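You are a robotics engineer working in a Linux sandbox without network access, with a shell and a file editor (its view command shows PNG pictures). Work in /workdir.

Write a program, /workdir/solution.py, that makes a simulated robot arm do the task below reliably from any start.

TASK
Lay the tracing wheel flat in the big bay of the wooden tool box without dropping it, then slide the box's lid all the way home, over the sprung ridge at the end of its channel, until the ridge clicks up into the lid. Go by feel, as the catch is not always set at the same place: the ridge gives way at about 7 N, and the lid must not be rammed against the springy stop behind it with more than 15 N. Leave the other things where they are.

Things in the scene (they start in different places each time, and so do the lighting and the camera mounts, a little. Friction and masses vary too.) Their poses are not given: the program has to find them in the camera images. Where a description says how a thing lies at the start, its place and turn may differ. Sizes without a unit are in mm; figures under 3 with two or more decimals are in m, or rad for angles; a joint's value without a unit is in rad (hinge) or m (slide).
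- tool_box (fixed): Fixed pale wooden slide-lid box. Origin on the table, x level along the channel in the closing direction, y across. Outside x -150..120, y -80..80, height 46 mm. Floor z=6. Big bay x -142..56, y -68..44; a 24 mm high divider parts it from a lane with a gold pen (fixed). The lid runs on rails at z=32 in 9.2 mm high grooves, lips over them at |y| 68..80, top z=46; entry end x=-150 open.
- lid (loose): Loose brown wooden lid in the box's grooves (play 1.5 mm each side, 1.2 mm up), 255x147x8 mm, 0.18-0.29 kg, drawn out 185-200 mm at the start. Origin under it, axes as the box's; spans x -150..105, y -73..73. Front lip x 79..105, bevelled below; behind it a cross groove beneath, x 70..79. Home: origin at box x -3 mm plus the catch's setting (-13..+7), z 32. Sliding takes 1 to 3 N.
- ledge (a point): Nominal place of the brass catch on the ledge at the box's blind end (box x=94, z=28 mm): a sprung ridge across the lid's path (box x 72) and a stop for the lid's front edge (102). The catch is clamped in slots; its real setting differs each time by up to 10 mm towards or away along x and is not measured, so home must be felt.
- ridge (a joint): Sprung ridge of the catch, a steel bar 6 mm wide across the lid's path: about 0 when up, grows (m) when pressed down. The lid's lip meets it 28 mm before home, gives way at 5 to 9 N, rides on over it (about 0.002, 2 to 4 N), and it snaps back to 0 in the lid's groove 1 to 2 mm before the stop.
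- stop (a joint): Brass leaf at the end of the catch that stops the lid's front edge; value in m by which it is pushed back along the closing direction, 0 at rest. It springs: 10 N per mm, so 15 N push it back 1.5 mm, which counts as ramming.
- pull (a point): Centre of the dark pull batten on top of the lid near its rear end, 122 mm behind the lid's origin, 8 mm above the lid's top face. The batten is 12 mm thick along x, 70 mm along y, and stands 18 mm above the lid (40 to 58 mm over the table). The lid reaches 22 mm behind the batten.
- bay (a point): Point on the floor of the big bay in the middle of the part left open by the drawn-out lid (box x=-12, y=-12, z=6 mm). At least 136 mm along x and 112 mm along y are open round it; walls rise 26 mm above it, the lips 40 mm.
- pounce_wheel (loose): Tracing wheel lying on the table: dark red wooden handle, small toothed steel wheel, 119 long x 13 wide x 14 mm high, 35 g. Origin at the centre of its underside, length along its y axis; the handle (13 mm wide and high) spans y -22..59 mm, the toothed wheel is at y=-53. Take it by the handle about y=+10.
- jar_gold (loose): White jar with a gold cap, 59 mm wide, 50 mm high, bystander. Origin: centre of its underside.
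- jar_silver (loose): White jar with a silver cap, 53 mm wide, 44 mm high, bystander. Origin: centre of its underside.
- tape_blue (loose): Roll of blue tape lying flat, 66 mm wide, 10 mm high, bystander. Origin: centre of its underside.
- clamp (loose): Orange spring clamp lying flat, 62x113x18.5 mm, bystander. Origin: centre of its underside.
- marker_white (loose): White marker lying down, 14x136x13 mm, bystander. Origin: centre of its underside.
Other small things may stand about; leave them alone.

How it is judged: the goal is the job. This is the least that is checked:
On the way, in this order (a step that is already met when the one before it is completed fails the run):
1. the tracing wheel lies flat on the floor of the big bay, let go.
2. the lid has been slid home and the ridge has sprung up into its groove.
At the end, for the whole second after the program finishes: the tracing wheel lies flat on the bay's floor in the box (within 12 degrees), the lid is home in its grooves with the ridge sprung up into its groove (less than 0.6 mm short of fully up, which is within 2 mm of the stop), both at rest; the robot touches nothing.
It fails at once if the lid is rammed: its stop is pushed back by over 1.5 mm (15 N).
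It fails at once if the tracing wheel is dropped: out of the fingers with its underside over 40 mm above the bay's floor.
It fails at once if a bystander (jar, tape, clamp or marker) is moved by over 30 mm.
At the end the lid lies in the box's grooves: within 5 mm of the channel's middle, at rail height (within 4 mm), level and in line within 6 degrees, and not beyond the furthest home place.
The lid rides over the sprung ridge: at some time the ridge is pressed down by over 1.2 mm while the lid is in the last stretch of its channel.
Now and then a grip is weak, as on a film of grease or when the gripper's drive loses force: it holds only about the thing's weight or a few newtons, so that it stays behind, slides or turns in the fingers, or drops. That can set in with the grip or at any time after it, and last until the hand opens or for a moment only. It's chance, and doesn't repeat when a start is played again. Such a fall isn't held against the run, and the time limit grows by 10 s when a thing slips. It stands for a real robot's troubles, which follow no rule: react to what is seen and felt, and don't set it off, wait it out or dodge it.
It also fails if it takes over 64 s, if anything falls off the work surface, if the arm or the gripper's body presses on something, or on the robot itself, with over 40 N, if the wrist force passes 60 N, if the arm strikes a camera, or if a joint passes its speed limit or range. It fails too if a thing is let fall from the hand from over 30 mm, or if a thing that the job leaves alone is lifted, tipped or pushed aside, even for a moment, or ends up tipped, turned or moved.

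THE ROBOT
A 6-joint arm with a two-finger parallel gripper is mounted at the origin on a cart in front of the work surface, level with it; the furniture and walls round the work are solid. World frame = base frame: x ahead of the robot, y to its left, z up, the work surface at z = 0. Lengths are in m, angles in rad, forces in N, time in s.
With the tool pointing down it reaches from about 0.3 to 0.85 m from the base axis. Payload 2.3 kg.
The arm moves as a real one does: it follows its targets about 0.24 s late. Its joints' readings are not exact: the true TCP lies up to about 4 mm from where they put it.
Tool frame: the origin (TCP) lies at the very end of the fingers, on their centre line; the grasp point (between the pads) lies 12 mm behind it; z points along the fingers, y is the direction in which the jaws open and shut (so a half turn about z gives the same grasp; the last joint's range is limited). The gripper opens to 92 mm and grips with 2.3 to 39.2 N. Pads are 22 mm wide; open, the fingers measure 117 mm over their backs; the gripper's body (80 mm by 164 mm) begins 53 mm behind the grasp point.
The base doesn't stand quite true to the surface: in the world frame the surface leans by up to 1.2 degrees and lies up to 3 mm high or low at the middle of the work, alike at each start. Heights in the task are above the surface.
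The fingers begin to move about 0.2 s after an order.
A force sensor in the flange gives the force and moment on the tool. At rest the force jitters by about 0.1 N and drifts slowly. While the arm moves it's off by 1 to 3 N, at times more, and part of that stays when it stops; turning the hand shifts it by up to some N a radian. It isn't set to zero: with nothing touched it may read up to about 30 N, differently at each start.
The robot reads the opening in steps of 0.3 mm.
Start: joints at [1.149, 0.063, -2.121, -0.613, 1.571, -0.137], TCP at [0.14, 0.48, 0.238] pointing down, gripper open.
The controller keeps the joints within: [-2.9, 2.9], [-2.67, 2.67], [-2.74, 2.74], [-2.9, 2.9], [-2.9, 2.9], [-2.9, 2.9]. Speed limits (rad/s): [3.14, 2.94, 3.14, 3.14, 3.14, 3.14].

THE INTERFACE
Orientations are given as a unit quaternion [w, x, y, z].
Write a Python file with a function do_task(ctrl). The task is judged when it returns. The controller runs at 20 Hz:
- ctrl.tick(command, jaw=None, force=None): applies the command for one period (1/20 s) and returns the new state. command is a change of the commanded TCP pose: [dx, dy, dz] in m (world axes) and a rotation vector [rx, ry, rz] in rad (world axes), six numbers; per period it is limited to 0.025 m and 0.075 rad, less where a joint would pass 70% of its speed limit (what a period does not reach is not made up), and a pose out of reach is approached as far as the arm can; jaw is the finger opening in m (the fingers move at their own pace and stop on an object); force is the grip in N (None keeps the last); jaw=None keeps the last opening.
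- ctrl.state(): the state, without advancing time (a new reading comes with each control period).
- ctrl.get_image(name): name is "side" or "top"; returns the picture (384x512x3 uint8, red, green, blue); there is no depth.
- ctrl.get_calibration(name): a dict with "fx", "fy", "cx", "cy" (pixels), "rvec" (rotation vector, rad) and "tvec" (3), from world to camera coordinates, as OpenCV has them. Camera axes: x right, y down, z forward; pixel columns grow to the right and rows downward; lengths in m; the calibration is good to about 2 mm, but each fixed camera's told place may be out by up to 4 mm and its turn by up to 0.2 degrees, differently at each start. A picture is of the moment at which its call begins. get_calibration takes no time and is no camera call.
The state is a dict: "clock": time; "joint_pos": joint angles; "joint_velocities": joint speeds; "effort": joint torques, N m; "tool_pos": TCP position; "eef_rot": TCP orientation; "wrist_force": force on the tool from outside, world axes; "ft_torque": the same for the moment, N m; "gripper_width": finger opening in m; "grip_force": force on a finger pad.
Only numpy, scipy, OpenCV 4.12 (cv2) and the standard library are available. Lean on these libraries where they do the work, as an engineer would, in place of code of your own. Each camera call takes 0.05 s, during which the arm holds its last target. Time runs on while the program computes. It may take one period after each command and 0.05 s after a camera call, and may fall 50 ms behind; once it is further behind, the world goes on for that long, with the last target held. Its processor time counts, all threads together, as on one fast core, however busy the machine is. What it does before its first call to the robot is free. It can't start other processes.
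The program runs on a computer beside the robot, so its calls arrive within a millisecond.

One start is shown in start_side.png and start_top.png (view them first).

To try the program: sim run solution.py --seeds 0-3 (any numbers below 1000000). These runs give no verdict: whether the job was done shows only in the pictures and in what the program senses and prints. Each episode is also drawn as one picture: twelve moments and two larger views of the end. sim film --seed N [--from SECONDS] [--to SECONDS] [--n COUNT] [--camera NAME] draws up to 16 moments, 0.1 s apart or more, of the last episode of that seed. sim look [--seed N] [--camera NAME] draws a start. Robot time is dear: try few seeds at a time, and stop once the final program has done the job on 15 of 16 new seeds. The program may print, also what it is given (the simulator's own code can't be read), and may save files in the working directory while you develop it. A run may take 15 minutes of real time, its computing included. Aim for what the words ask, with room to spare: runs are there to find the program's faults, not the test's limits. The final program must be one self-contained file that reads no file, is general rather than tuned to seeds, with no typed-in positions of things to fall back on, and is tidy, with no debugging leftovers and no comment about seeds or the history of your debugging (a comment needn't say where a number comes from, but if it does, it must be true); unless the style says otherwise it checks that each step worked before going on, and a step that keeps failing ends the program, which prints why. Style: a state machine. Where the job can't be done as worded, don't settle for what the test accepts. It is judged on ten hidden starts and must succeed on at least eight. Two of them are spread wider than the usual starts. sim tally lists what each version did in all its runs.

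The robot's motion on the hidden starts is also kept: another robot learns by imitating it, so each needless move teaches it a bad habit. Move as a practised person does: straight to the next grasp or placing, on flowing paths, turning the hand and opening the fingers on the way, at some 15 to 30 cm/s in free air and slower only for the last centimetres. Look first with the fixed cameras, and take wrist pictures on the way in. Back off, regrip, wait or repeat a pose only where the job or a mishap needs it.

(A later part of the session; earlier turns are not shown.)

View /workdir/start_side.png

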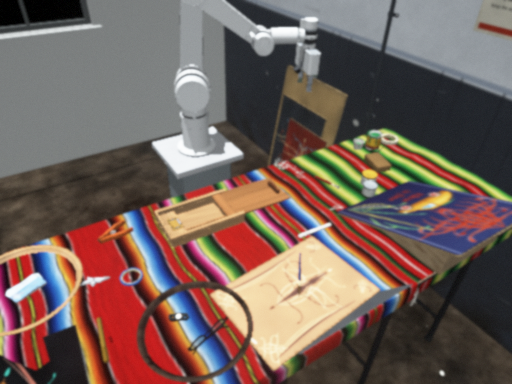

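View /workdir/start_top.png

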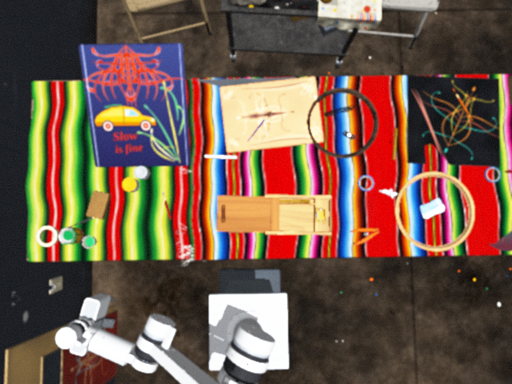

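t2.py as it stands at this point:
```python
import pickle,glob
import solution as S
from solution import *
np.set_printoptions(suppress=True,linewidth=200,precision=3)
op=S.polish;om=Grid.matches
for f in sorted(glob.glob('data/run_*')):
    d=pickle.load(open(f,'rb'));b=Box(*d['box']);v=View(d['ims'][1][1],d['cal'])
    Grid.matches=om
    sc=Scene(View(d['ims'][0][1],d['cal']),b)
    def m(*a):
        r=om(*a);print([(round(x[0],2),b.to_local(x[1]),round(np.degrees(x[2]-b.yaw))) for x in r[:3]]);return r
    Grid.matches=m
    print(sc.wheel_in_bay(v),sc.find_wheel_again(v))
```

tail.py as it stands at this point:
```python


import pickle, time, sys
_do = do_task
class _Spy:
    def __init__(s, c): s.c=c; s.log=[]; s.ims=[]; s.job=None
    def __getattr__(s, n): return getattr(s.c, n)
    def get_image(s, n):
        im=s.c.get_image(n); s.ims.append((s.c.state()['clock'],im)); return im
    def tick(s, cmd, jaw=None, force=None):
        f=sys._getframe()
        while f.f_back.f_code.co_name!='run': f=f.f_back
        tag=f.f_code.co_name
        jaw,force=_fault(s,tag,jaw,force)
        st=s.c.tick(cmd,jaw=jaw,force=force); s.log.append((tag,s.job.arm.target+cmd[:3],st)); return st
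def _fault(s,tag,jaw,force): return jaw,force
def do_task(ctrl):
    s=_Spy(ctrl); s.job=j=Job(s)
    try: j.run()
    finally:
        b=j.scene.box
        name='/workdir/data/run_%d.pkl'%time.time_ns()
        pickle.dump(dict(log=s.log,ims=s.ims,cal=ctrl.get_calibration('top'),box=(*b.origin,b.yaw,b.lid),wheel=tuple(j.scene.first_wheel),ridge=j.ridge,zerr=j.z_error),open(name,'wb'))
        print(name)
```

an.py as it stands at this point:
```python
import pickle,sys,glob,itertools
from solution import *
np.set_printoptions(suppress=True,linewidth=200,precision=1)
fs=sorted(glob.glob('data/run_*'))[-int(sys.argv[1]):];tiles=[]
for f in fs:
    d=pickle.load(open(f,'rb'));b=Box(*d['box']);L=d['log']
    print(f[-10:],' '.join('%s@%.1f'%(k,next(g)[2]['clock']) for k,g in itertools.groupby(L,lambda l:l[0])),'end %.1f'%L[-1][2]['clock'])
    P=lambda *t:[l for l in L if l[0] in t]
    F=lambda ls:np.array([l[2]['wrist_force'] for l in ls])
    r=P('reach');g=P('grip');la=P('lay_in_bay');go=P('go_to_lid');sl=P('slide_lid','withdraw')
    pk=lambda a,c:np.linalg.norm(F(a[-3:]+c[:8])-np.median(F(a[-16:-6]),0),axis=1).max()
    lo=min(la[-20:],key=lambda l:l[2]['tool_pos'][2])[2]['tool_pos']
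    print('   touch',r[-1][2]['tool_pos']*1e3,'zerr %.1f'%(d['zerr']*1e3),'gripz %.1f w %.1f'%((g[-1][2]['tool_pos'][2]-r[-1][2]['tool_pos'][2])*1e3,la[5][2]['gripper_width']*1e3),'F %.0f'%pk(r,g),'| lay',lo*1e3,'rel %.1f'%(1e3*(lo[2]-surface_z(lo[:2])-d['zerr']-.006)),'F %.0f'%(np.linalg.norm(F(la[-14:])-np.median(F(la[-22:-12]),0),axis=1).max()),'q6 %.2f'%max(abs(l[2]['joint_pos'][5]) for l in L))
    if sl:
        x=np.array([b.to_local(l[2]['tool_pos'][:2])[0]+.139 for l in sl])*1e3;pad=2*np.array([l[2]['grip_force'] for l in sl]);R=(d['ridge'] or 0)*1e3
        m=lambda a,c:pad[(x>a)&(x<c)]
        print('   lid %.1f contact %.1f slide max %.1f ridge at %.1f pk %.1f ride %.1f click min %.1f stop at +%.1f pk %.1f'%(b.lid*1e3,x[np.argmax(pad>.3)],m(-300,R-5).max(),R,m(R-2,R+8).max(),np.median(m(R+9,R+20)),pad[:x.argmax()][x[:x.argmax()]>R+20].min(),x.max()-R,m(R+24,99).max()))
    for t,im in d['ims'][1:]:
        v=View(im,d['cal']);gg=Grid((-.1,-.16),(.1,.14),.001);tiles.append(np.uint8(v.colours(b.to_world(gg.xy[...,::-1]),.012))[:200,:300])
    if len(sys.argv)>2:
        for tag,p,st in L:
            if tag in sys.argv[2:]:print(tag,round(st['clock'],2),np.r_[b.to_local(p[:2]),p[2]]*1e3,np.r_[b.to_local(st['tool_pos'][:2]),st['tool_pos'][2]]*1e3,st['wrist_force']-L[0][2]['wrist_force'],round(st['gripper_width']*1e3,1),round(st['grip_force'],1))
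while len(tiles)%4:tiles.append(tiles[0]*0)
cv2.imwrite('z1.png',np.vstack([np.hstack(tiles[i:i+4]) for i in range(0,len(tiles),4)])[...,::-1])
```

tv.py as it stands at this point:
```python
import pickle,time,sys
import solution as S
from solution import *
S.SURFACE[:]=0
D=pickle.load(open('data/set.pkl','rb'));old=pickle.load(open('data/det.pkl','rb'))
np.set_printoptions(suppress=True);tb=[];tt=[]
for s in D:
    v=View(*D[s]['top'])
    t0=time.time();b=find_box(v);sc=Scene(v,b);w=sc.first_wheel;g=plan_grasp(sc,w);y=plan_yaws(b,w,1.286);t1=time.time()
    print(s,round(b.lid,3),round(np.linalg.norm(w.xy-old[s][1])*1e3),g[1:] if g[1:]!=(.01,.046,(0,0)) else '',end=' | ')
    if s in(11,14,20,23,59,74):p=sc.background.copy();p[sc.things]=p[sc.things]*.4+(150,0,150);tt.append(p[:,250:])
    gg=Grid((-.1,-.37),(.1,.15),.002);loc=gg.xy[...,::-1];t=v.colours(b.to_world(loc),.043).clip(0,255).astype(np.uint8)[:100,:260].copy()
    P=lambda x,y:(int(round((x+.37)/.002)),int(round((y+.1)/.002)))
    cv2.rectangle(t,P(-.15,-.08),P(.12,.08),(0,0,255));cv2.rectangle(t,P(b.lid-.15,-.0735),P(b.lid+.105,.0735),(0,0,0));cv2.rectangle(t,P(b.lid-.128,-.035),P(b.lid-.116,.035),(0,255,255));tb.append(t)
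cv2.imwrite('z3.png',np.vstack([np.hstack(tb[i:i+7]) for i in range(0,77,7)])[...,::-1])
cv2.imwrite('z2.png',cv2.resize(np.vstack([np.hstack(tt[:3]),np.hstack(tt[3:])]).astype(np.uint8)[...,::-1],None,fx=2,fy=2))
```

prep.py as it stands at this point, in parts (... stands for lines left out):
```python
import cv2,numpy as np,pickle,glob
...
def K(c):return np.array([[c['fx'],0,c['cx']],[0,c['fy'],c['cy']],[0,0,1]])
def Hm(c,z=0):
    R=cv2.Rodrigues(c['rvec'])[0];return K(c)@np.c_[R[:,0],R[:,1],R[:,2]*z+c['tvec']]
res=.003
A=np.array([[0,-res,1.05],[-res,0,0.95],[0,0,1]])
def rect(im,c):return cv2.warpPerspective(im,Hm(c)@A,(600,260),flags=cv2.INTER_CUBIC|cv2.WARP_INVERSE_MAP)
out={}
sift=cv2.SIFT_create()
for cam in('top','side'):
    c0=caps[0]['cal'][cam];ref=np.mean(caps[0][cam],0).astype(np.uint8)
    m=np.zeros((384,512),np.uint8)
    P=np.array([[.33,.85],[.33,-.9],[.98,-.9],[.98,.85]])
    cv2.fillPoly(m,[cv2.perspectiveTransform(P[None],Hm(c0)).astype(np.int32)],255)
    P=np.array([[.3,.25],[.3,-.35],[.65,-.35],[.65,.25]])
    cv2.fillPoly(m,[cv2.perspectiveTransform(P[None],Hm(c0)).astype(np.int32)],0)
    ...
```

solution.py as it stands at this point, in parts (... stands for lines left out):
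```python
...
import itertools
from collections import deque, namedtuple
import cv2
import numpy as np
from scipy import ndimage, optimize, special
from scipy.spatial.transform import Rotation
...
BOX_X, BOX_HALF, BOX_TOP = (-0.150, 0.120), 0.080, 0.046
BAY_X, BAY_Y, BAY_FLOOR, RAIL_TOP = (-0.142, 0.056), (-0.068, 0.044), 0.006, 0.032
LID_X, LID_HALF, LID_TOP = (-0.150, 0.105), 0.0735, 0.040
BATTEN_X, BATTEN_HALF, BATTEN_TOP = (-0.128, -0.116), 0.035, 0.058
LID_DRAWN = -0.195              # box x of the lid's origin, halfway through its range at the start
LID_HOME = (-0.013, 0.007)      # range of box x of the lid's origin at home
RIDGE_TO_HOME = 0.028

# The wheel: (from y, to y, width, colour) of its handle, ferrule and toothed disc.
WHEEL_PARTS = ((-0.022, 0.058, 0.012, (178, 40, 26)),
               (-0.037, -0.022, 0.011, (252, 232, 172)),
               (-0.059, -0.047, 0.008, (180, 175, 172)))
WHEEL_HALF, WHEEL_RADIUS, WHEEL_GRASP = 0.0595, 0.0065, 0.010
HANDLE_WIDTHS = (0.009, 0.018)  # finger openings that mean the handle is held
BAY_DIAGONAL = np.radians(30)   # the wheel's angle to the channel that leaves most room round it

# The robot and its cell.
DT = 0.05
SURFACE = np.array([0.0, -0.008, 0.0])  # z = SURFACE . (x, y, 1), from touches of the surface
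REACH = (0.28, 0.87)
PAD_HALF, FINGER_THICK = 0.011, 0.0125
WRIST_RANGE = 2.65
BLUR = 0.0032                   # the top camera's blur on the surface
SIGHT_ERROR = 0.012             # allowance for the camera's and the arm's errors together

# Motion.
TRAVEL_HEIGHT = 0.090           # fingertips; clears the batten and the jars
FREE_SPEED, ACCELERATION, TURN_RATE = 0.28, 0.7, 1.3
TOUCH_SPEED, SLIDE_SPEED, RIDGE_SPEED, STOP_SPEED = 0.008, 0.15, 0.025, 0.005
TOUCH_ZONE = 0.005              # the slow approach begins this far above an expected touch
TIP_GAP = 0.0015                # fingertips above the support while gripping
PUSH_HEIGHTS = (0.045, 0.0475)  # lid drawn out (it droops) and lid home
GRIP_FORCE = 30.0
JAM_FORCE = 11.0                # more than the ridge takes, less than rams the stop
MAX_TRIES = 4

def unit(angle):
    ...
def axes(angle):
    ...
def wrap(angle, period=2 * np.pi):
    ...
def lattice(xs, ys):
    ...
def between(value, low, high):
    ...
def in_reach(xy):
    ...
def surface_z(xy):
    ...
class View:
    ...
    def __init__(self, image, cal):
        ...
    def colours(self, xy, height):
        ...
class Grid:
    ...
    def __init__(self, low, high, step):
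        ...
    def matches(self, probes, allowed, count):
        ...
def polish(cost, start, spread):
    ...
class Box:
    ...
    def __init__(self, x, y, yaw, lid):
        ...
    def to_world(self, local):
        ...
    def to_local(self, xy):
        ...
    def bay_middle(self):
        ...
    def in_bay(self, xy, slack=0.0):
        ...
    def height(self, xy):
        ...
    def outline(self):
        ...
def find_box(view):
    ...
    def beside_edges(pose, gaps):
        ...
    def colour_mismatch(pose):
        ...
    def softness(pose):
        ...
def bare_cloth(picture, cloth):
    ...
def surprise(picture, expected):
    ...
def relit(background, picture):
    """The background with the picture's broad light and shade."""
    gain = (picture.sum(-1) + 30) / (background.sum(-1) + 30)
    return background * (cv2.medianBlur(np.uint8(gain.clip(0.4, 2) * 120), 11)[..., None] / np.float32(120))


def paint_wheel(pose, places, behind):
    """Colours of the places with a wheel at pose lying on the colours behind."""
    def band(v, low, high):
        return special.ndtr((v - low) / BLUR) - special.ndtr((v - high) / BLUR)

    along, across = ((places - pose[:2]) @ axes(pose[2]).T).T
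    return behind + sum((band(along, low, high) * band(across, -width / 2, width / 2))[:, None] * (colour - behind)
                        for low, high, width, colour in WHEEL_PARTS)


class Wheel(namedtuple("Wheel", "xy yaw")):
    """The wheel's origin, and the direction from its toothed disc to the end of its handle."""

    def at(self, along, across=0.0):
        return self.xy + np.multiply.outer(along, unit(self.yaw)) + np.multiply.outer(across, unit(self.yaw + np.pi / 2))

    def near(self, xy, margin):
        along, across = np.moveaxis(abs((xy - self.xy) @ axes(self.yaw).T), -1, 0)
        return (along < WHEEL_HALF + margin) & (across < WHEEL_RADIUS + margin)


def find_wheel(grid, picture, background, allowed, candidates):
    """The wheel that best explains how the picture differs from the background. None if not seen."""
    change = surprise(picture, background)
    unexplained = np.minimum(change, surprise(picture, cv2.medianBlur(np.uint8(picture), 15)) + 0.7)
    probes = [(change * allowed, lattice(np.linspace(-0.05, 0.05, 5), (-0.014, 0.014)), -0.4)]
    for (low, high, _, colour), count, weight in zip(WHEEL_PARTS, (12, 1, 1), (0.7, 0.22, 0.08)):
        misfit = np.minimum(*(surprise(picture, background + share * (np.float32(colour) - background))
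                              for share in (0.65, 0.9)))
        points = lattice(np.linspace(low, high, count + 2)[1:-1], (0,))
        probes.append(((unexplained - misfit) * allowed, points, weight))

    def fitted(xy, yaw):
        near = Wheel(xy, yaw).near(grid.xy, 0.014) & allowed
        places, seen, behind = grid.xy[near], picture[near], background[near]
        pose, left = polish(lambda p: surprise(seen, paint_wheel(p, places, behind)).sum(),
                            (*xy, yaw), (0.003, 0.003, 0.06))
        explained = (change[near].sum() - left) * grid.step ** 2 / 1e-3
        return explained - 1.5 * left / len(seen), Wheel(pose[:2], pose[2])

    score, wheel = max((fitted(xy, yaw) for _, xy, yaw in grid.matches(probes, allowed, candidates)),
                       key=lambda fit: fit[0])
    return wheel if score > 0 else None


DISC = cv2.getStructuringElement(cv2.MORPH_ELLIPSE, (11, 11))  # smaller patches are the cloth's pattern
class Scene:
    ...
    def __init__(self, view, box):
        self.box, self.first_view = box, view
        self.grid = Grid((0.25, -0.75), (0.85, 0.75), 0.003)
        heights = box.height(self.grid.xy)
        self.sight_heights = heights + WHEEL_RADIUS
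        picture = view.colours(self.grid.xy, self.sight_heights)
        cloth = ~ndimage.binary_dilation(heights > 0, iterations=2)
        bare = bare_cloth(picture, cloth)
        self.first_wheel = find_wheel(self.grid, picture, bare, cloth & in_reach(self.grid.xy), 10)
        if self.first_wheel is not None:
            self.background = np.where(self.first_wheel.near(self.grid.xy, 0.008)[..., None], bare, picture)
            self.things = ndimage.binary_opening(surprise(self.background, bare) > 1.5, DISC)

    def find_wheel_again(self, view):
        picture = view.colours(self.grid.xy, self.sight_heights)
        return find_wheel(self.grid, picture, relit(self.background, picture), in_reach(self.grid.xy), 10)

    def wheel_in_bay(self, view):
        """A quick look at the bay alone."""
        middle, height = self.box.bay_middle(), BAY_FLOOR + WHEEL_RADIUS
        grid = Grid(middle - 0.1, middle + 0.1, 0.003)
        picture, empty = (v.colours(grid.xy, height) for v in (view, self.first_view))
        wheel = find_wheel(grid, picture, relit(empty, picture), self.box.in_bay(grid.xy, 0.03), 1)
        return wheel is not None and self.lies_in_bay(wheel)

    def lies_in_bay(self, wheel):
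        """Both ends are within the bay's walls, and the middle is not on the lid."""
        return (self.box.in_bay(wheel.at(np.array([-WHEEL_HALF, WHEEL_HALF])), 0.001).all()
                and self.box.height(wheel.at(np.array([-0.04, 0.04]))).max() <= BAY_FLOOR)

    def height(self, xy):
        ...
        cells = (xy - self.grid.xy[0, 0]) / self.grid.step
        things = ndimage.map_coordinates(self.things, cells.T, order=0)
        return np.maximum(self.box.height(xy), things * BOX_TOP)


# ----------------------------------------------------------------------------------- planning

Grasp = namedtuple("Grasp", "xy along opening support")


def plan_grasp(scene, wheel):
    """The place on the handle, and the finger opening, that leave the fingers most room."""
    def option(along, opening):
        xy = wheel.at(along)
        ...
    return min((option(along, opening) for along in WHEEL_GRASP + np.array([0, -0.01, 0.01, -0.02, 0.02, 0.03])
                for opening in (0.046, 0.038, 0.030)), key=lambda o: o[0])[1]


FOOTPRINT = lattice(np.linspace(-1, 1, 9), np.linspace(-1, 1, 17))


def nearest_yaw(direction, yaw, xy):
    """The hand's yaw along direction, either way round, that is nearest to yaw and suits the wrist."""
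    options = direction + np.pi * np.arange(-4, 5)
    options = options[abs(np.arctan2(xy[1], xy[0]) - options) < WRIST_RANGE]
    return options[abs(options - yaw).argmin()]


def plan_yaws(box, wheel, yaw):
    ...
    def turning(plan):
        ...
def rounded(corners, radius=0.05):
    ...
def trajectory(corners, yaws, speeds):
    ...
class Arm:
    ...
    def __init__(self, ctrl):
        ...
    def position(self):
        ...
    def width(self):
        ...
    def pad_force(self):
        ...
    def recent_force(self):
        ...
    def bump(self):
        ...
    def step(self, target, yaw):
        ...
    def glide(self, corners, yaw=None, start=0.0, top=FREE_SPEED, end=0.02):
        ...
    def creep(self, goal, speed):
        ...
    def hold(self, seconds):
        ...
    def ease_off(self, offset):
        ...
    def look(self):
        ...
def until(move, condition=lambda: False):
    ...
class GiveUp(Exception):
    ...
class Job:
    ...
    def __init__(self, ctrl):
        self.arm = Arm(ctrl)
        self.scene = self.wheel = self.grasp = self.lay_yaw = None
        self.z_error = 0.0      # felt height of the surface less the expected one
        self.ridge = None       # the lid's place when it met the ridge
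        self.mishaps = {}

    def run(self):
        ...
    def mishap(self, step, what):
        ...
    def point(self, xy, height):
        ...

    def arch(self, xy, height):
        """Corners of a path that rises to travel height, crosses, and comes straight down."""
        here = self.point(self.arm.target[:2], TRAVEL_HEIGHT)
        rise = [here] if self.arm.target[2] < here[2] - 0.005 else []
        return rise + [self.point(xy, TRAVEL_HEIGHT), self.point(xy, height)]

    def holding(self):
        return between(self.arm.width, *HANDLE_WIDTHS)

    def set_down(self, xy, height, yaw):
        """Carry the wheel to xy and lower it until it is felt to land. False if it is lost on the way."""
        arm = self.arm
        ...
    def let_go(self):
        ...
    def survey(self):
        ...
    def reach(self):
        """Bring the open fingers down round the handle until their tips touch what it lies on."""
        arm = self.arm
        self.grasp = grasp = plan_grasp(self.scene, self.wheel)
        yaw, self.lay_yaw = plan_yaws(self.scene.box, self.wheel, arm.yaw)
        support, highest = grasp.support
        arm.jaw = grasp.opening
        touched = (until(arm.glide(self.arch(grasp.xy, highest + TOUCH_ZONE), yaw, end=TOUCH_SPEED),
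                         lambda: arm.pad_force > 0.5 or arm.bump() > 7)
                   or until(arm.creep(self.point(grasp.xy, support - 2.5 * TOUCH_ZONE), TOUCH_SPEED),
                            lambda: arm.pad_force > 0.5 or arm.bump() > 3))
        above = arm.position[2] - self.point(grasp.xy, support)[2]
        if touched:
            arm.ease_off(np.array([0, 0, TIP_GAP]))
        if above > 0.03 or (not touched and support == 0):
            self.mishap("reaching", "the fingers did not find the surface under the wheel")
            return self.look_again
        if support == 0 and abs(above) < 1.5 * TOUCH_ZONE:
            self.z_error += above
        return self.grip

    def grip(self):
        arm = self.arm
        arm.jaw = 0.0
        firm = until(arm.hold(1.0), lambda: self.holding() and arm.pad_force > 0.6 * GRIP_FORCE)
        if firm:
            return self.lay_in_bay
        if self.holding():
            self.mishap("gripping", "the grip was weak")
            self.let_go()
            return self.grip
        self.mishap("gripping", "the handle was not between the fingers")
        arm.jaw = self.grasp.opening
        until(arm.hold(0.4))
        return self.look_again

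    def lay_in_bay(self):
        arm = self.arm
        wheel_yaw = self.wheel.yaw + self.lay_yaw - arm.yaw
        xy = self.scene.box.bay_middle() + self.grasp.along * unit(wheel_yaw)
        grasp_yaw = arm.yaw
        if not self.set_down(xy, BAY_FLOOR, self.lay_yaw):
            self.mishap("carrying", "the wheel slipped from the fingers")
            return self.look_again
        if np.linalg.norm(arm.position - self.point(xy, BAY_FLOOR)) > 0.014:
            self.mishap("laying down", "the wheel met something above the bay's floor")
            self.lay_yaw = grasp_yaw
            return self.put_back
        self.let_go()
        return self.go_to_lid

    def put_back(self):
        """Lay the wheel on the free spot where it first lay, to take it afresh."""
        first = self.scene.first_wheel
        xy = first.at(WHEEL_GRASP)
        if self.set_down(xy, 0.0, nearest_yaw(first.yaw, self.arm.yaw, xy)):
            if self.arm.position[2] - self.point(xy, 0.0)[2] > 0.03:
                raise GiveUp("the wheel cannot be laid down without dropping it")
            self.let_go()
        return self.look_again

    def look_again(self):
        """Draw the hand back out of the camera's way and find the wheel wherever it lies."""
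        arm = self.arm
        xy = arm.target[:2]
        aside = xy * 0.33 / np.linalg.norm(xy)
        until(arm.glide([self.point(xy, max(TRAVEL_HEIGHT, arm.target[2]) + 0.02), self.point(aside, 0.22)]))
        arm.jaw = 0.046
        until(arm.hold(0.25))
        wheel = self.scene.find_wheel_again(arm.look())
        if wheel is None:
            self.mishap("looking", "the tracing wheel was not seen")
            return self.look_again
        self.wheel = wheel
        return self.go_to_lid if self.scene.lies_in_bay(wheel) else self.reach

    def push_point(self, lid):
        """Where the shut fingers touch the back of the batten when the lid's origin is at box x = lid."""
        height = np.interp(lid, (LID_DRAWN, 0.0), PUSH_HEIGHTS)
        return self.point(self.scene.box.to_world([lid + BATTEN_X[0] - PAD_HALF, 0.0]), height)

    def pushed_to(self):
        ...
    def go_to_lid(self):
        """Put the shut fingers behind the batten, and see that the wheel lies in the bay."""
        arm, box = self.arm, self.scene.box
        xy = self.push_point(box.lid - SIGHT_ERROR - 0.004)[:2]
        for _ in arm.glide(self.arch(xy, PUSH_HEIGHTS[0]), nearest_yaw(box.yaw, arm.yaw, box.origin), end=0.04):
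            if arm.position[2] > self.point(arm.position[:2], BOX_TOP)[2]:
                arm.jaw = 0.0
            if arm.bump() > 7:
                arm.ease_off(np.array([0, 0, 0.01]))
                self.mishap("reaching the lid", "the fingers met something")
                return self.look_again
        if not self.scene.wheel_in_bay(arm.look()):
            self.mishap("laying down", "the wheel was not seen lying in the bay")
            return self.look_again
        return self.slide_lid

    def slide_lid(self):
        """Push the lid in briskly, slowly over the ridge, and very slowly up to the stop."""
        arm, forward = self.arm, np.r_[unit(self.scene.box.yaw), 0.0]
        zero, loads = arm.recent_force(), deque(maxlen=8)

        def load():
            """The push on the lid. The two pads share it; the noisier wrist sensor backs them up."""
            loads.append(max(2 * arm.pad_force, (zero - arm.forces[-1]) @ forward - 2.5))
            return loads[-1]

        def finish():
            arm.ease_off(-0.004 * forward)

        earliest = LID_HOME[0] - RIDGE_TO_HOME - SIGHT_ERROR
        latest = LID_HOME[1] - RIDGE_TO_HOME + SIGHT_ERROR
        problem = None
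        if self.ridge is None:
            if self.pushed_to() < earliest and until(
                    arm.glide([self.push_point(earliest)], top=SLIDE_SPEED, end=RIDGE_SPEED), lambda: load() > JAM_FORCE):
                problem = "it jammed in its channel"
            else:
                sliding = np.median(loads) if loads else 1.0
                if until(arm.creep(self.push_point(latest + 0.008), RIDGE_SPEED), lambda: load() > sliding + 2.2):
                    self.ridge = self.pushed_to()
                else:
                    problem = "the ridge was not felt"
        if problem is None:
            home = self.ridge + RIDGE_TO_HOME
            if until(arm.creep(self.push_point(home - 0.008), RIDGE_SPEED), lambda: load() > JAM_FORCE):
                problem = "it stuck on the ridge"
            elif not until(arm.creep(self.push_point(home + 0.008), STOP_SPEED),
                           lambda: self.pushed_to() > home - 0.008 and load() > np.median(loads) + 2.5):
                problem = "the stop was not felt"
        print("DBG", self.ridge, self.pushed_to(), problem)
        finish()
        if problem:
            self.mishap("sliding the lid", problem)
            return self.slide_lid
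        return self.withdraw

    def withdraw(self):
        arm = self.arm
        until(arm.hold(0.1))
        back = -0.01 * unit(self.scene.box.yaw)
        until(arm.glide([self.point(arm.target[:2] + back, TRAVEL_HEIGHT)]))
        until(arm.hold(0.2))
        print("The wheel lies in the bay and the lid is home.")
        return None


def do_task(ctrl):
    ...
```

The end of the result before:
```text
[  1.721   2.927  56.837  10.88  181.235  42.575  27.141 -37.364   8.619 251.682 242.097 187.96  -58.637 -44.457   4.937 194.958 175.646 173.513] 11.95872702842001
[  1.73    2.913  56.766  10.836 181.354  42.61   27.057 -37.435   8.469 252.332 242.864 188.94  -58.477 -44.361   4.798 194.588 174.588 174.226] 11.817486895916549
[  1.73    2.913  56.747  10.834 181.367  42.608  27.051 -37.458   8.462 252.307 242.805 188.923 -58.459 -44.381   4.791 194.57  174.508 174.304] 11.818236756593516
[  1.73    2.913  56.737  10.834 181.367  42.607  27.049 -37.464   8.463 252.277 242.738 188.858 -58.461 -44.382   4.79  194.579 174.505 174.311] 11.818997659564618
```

```bash
cd /workdir; python3 - <<'E'
s=open('solution.py').read()
def rep(a,b):
    global s
    assert s.count(a)==1,a
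    s=s.replace(a,b)
def span(a,b,new):
    global s
    i=s.index(a);j=s.index(b,i);s=s[:i]+new+s[j:]
span("# The wheel: (from","WHEEL_HALF,","""# The wheel as seen from above: (from y, to y, width, colour) of handle, ferrule and toothed disc.
WHEEL_PARTS = ((-0.022, 0.057, 0.011, (181, 42, 27)),
               (-0.0375, -0.022, 0.0085, (252, 243, 189)),
               (-0.0585, -0.0445, 0.005, (195, 175, 174)))
""")
rep("np.array([0.0, -0.008, 0.0])  #","np.array([-0.018, -0.0057, 0.0079])  #")
rep("BLUR = 0.0032                   # the top camera's blur on the surface","BLUR, GAMMA = 0.0029, 1.7       # the top camera's blur on the surface, and how it mixes light")
rep("= 0.008, 0.15, 0.025, 0.005","= 0.007, 0.15, 0.025, 0.005")
rep("TOUCH_ZONE = 0.005 ","TOUCH_ZONE = 0.004 ")
rep("* 120), 11)","* 120), 21)")
span("    return behind + sum((band","\n\nclass Wheel","""    light = behind ** GAMMA
    return (light + sum((band(along, low, high) * band(across, -width / 2, width / 2))[:, None]
                        * (np.power(colour, GAMMA) - light)
                        for low, high, width, colour in WHEEL_PARTS)) ** (1 / GAMMA)
""")
rep("for share in (0.65, 0.9)","for share in (0.6, 0.88)")
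rep("def find_wheel(grid, picture, background, allowed, candidates):\n    \"\"\"The wheel that best explains how the picture differs from the background. None if not seen.\"\"\"",
'''def fit_wheel(grid, picture, background, guess):
    """Score and pose of the wheel near guess that best explains the picture; seen if the score is over 0."""
    near = guess.near(grid.xy, 0.014)
    places, seen, behind = grid.xy[near], picture[near], background[near]
    pose, misfit = polish(lambda p: surprise(seen, paint_wheel(p, places, behind)).sum(),
                          (*guess.xy, guess.yaw), (0.003, 0.003, 0.06))
    explained = (surprise(seen, behind).sum() - misfit) * grid.step ** 2 / 1e-3
    return explained - 1.5 * misfit / len(seen), Wheel(pose[:2], pose[2])


def find_wheel(grid, picture, background, allowed, candidates):
    """The wheel that best explains how the picture differs from the background. None if not seen."""''')
span("\n    def fitted(xy, yaw)","    return wheel if score","""    score, wheel = max((fit_wheel(grid, picture, background, Wheel(xy, yaw))
                        for _, xy, yaw in grid.matches(probes, allowed, candidates)), key=lambda fit: fit[0])
""")
rep("surprise(self.background, bare) > 1.5, DISC)","cv2.medianBlur(np.uint8(surprise(self.background, bare) > 1.5), 7), DISC)")
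span("    def wheel_in_bay","    def lies_in_bay",'''    def laid_in_bay(self, view, laid):
        """A quick look at the place where the wheel was laid."""
        grid = Grid(laid.xy - 0.08, laid.xy + 0.08, 0.003)
        picture, empty = (v.colours(grid.xy, BAY_FLOOR + WHEEL_RADIUS) for v in (view, self.first_view))
        empty = relit(empty, picture)
        wheel = find_wheel(grid, picture, empty, laid.near(grid.xy, 0.03), 1)
        if wheel is None:
            return False
        if abs(wrap(wheel.yaw - laid.yaw)) > np.pi / 2:  # on pale wood little but the handle shows
            wheel = Wheel(wheel.at(sum(WHEEL_PARTS[0][:2])), wheel.yaw + np.pi)
        return self.lies_in_bay(wheel)

''')
span("Grasp = namedtuple","def nearest_yaw",'''Grasp = namedtuple("Grasp", "xy along opening support highest")


def plan_grasp(scene, wheel):
    """The place on the handle, and the finger opening, that leave the fingers most room."""
    support = scene.box.height(wheel.at(np.linspace(-0.005, 0.02, 6))).max()
    square = lattice(np.linspace(-1, 1, 9), np.linspace(-1, 1, 17))

    def highest_under_fingers(along, opening, margin):
        spread = square * (PAD_HALF + margin, opening / 2 + FINGER_THICK + margin)
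        return scene.height(wheel.at(along + spread[:, 0], spread[:, 1])).max()

    def cost(option):
        along, opening = option
        crowding = sum(highest_under_fingers(along, opening, margin) > support + 0.004
                       for margin in (0.002, 0.006, 0.010, 0.014))
        return crowding + 30 * (abs(along - WHEEL_GRASP) - opening)

    along, opening = min(lattice(WHEEL_GRASP + np.linspace(-0.02, 0.03, 6), (0.046, 0.038, 0.030)), key=cost)
    return Grasp(wheel.at(along), along, opening, support, max(support, highest_under_fingers(along, opening, 0.008)))


''')
rep("        support, highest = grasp.support\n","        support = grasp.support\n")
rep("grasp.xy, highest + TOUCH_ZONE","grasp.xy, grasp.highest + TOUCH_ZONE")
rep("support - 2.5 * TOUCH_ZONE","support - 3 * TOUCH_ZONE")
rep("abs(above) < 1.5 * TOUCH_ZONE","-3 * TOUCH_ZONE < above < 1.5 * TOUCH_ZONE")
rep("""        firm = until(arm.hold(1.0), lambda: self.holding() and arm.pad_force > 0.6 * GRIP_FORCE)
        if firm:
            return self.lay_in_bay
""","""        if until(arm.hold(1.2), self.holding):
            until(arm.hold(0.15), lambda: arm.pad_force > 0.6 * GRIP_FORCE)
        if self.holding() and arm.pad_force > 0.6 * GRIP_FORCE:
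            return self.lay_in_bay
""")
span("        wheel_yaw = self.wheel.yaw + self.lay","    def put_back","""        laid = Wheel(self.scene.box.bay_middle(), self.wheel.yaw + self.lay_yaw - arm.yaw)
        xy = laid.at(self.grasp.along)
        if not self.set_down(xy, BAY_FLOOR, self.lay_yaw):
            self.mishap("carrying", "the wheel slipped from the fingers")
            return self.look_again
        if np.linalg.norm(arm.position - self.point(xy, BAY_FLOOR)) > 0.014:
            self.mishap("laying down", "the wheel met something above the bay's floor")
            return self.put_back
        self.let_go()
        self.wheel, self.seen_in_bay = laid, False
        return self.go_to_lid

""")
rep("        self.z_error = 0.0 ","        self.seen_in_bay = False\n        self.z_error = 0.0 ")
span("        xy = arm.target[:2]\n        aside","    def push_point","""        xy = arm.target[:2]
        rise = [self.point(xy, TRAVEL_HEIGHT)] if arm.target[2] < TRAVEL_HEIGHT - 0.02 else []
        swing = 0.0 if self.wheel is not None else 0.4  # the arm may have hidden it from the last look
        aside = 0.33 * unit(np.arctan2(xy[1], xy[0]) + swing)
        for _ in arm.glide(rise + [self.point(aside, 0.22)], arm.yaw + swing):
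            if self.above_box():
                arm.jaw = 0.046
        until(arm.hold(0.2))
        self.wheel = self.scene.find_wheel_again(arm.look())
        if self.wheel is None:
            self.mishap("looking", "the tracing wheel was not seen")
            return self.look_again
        self.seen_in_bay = self.scene.lies_in_bay(self.wheel)
        return self.go_to_lid if self.seen_in_bay else self.reach

""")
rep("""            if arm.position[2] > self.point(arm.position[:2], BOX_TOP)[2]:
""","            if self.above_box():\n")
rep("    def holding(self):","""    def above_box(self):
        return self.arm.position[2] > self.point(self.arm.position[:2], BOX_TOP)[2]

    def holding(self):""")
rep("        if not self.scene.wheel_in_bay(arm.look()):","        if not (self.seen_in_bay or self.scene.laid_in_bay(arm.look(), self.wheel)):")
span("    def slide_lid","    def withdraw",'''    def load(self):
        """The push on the lid. The two pads share it; the noisier wrist sensor backs them up."""
        wrist = (self.free_force - self.arm.forces[-1])[:2] @ unit(self.scene.box.yaw)
        self.loads.append(max(2 * self.arm.pad_force, wrist - 2.5))
        return self.loads[-1]

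    def unload(self):
        self.arm.ease_off(np.r_[-0.002 * unit(self.scene.box.yaw), 0.0])

    def push_again(self, state, what):
        self.unload()
        self.mishap("sliding the lid", what)
        until(self.arm.hold(0.4))
        return state

    def slide_lid(self):
        """Meet the batten gently, then push the lid briskly to just short of where the ridge can be."""
        arm = self.arm

        def jammed():
            return self.load() > JAM_FORCE

        met = self.scene.box.lid + 0.003
        if ((self.pushed_to() < met and until(arm.creep(self.push_point(met), MEET_SPEED), jammed))
                or until(arm.glide([self.push_point(LID_HOME[0] - RIDGE_TO_HOME - SIGHT_ERROR)],
                                   start=MEET_SPEED, top=SLIDE_SPEED, end=RIDGE_SPEED), jammed)):
            return self.push_again(self.slide_lid, "it jammed in its channel")
        return self.feel_for_ridge

    def feel_for_ridge(self):
        sliding = np.median(self.loads[-6:])
        farthest = LID_HOME[1] - RIDGE_TO_HOME + SIGHT_ERROR + RIDGE_SPEED * LAG
        if not until(self.arm.creep(self.push_point(farthest), RIDGE_SPEED), lambda: self.load() > sliding + 2.2):
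            self.unload()
            raise GiveUp("the ridge was not felt where it can be")
        self.home = self.pushed_to() + RIDGE_TO_HOME
        return self.ride_over_ridge

    def ride_over_ridge(self):
        if until(self.arm.creep(self.push_point(self.home - 0.007), RIDGE_SPEED), lambda: self.load() > JAM_FORCE):
            return self.push_again(self.ride_over_ridge, "it stuck on the ridge")
        return self.feel_for_stop

    def feel_for_stop(self):
        """Creep on through the click, where the load falls away, until the stop makes it rise."""
        riding, since = np.median(self.loads[-6:]), len(self.loads)

        def at_stop():
            load = self.load()
            due = self.pushed_to() > self.home - 0.004
            return load > (max(min(self.loads[since:]) + 2.5, 3.5) if due else max(riding + 3.5, 7.0))

        stopped = until(self.arm.creep(self.push_point(self.home + 0.007), STOP_SPEED), at_stop)
        clicked = min(self.loads[since:]) < 0.6 * riding
        if not stopped:
            self.unload()
            raise GiveUp("the stop was not felt behind the ridge")
        if not (clicked or self.pushed_to() > self.home - 0.002):
            return self.push_again(self.feel_for_stop, "it stopped short of home without a click")
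        self.unload()
        return self.withdraw

''')
rep("        return self.slide_lid\n\n    def load","        self.free_force = arm.recent_force()\n        return self.slide_lid\n\n    def load")
rep("        self.ridge = None       # the lid's place when it met the ridge\n","        self.home = None        # the lid's home, reckoned from where it met the ridge\n        self.free_force = None  # the wrist's reading before the push\n        self.loads = []\n")
rep("DT = 0.05\n","DT, LAG = 0.05, 0.24\n")
rep("TOUCH_SPEED, SLIDE_SPEED, RIDGE_SPEED, STOP_SPEED = 0.007, 0.15, 0.025, 0.005","TOUCH_SPEED = 0.007\nMEET_SPEED, SLIDE_SPEED, RIDGE_SPEED, STOP_SPEED = 0.05, 0.15, 0.025, 0.005")
open('solution.py','w').write(s)
E
sed -i 's/ridge=j.ridge/ridge=j.home and j.home-.028/' tail.py
sed -i "s/P('slide_lid','withdraw')/P('slide_lid','feel_for_ridge','ride_over_ridge','feel_for_stop','withdraw')/" an.py
python3 tv.py; cat > t2.py <<'E'
import pickle,glob,time
import solution as S
from solution import *
of=S.fit_wheel
for f,a in zip(sorted(glob.glob('data/run_*')),(150,-30,30)):
    d=pickle.load(open(f,'rb'));b=Box(*d['box']);v=View(d['ims'][1][1],d['cal'])
    def m(*a):
        r=of(*a)
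        if r[0]>-.5:print('  ',round(r[0],2),b.to_local(r[1].xy).round(3),round(np.degrees(wrap(r[1].yaw-b.yaw))))
        return r
    S.fit_wheel=m
    sc=Scene(View(d['ims'][0][1],d['cal']),b)
    t=time.time();print(sc.laid_in_bay(v,Wheel(b.bay_middle(),b.yaw+np.radians(a))),time.time()-t);print(sc.lies_in_bay(sc.find_wheel_again(v)))
E
python3 t2.py
```

View /workdir/z2.png

```text
   4.28 [-0.601  0.129] 135
   3.21 [-0.017 -0.009] 150
True 0.027115821838378906
   3.21 [-0.017 -0.009] 150
   3.05 [-0.047  0.008] -30
   -0.09 [ 0.476 -0.257] 38
   -0.16 [-1.025 -0.2  ] 150
   -0.07 [-1.049 -0.011] 71
   -0.11 [ 0.607 -0.016] -164
   -0.1 [0.272 0.273] -28
   -0.12 [-0.743  0.365] 155
True
   4.99 [-0.622  0.06 ] -29
   3.19 [-0.591  0.043] 151
   3.48 [-0.015 -0.016] -29
True 0.021898984909057617
   3.49 [-0.015 -0.016] -29
   3.1 [ 0.016 -0.034] 151
   -0.13 [ 0.572 -0.187] 66
   -0.13 [-0.963 -0.164] -53
   -0.08 [-1.005  0.056] 44
   -0.09 [0.67  0.007] -164
   -0.09 [-0.613  0.457] 50
   -0.11 [0.289 0.337] -23
   -0.1 [-0.37   0.449] 173
   -0.14 [0.195 0.491] -105
True
   3.43 [-0.637 -0.033] 81
   3.59 [-0.021 -0.007] 30
True 0.026323795318603516
   3.58 [-0.021 -0.007] 30
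   3.19 [0.01 0.01] -150
   -0.1 [ 0.528 -0.299] -115
   -0.15 [-1.022 -0.242] 159
   -0.07 [-1.061 -0.021] 43
   -0.08 [ 0.554 -0.117] 131
   -0.1 [0.295 0.249] 22
   -0.11 [-0.688  0.346] 95
   -0.11 [-0.404  0.397] -136
True
Traceback (most recent call last):
  File "/workdir/tv.py", line 10, in <module>
    print(s,round(b.lid,3),round(np.linalg.norm(w.xy-old[s][1])*1e3),g[1:] if g[1:]!=(.01,.046,(0,0)) else '',end=' | ')
                                                                              ^^^^^^^^^^^^^^^^^^^^^^^
ValueError: The truth value of an array with more than one element is ambiguous. Use a.any() or a.all()
```

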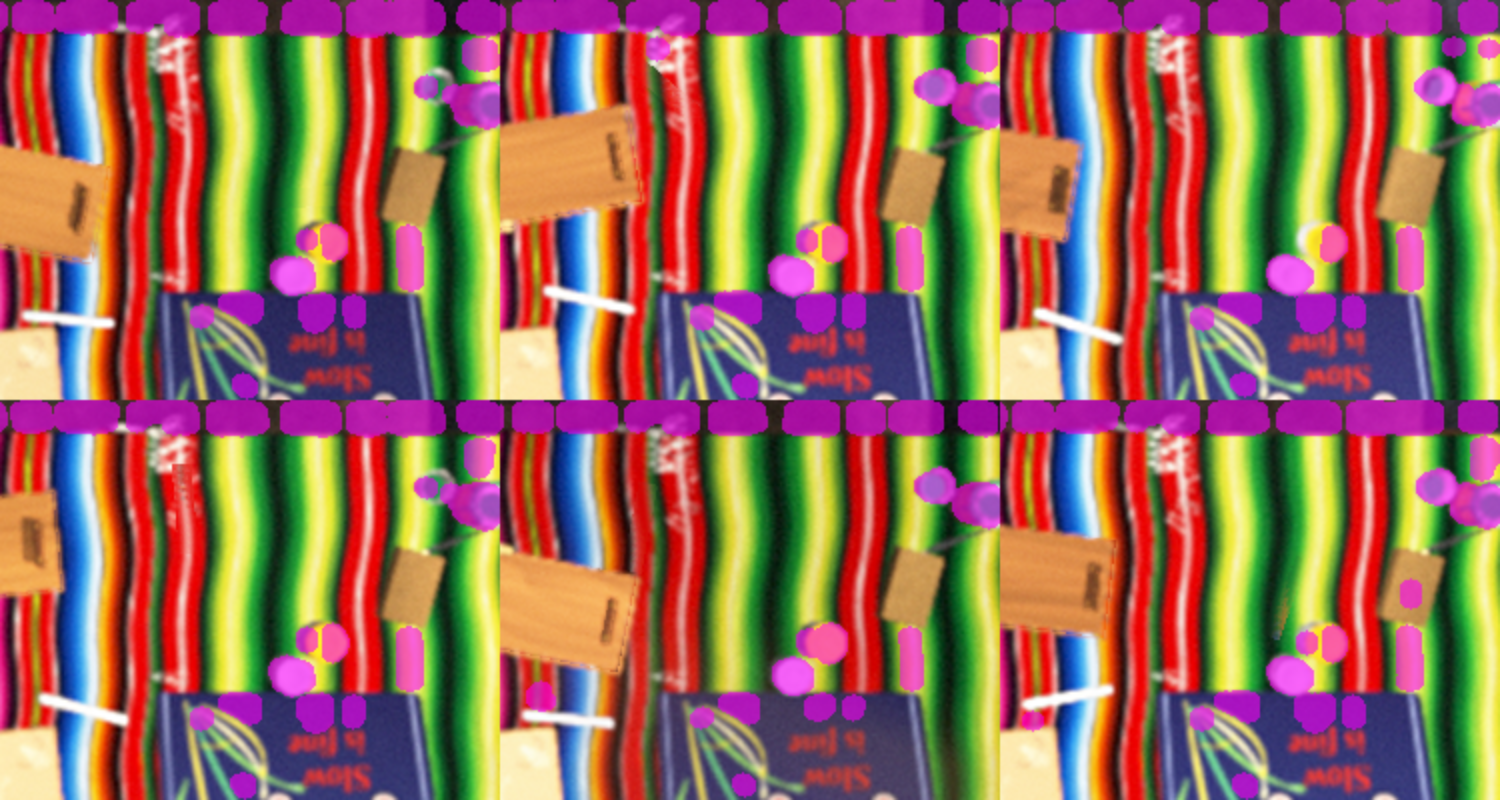

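```bash
cd /workdir; for s in $(seq 80 139); do f=$(sim look --seed $s --camera top | awk '{print $2}'); mv $f looks/top_$s.png; done
sed -e "s/for cam in('top','side'):/for cam in('top',):/; s/range(80)/range(140)/; s#data/set.pkl#data/set2.pkl#; /^bg=/d; /imwrite/d" prep.py > prep2.py; python3 prep2.py >/dev/null
cat > tv.py <<'E'
import pickle,time,sys
import solution as S
from solution import *
S.SURFACE[:]=0
D=pickle.load(open('data/set2.pkl','rb'));old=pickle.load(open('data/det.pkl','rb'))
np.set_printoptions(suppress=True);tb=[];tt=[];tiles=[];of=S.fit_wheel;M=[];lids=[]
def m(*a):
    r=of(*a);F.append(r);return r
S.fit_wheel=m
for s in D:
    v=View(*D[s]['top']);F=[]
    b=find_box(v);sc=Scene(v,b);w=sc.first_wheel;g=plan_grasp(sc,w);lids.append(b.lid)
    M.append((s,max(f[0] for f in F),max(f[0] for f in F if np.linalg.norm(f[1].xy-w.xy)>.06),max([f[0] for f in F if np.linalg.norm(f[1].xy-w.xy)<.06 and abs(wrap(f[1].yaw-w.yaw))>1]+[-9])))
    if s in old and np.linalg.norm(w.xy-old[s][1])>.003:print('moved',s,w.xy-old[s][1])
    if not np.allclose(g[1:],(.01,.046,0,0)):print(s,np.array(g[1:]))
    if s in(11,14,20,23,59,74):p=sc.background.copy();p[sc.things>0]=p[sc.things>0]*.4+(150,0,150);tt.append(p[:,250:])
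    if s>=80:
        gg=Grid(w.xy-.08,w.xy+.0795,.001);t=v.colours(gg.xy,.007).astype(np.uint8)
        for k,c in((-.053,(0,255,255)),(.059,(255,255,255))):cv2.circle(t,tuple(int(q) for q in (80+1e3*k*unit(w.yaw))[::-1]),9,c,1)
        cv2.putText(t,str(s),(2,14),0,.5,(255,255,255),2);tiles.append(t)
        gg=Grid((-.1,-.37),(.1,.15),.002);loc=gg.xy[...,::-1];t=v.colours(b.to_world(loc),.043).astype(np.uint8)[:100,:260].copy()
        P=lambda x,y:(int(round((x+.37)/.002)),int(round((y+.1)/.002)))
        cv2.rectangle(t,P(-.15,-.08),P(.12,.08),(0,0,255));cv2.rectangle(t,P(b.lid-.15,-.0735),P(b.lid+.105,.0735),(0,0,0));cv2.rectangle(t,P(b.lid-.128,-.035),P(b.lid-.116,.035),(0,255,255));tb.append(t)
M=np.array(M);print(M[np.argsort(M[:,1]-M[:,2])[:8]].round(2),'\nmin',M[:,1].min(),'maxfalse',M[:,2].max(),'flip margin',(M[:,1]-M[:,3]).min(),min(lids),max(lids))
cv2.imwrite('z2.png',cv2.resize(np.vstack([np.hstack(tt[:3]),np.hstack(tt[3:])]).astype(np.uint8)[...,::-1],None,fx=1.5,fy=1.5))
cv2.imwrite('z1.png',np.vstack([np.hstack(tiles[i:i+10]) for i in range(0,60,10)])[...,::-1])
cv2.imwrite('z3.png',np.vstack([np.hstack(tb[i:i+6]) for i in range(0,60,6)])[...,::-1])
E
python3 tv.py
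```

View /workdir/z1.png

View /workdir/z2.png

View /workdir/z3.png

```text
11 [0.02  0.038 0.    0.   ]
14 [-0.01   0.03   0.     0.046]
37 [0.04  0.046 0.    0.   ]
83 [0.04  0.046 0.    0.   ]
90 [-0.01   0.046  0.     0.   ]
[[ 66.     0.37  -0.71  -0.85]
 [ 59.     0.33  -0.87  -9.  ]
 [ 48.     0.37  -0.85  -1.09]
 [139.     0.79  -0.49  -9.  ]
 [ 81.     1.04  -0.36  -9.  ]
 [ 28.     1.16  -0.39  -1.34]
 [ 23.     1.02  -0.55   0.1 ]
 [109.     0.61  -0.96  -0.91]] 
min 0.33041054642722556 maxfalse 0.08172219286459059 flip margin 0.04241631413368352 -0.20535887537946046 -0.1834378700886201
```

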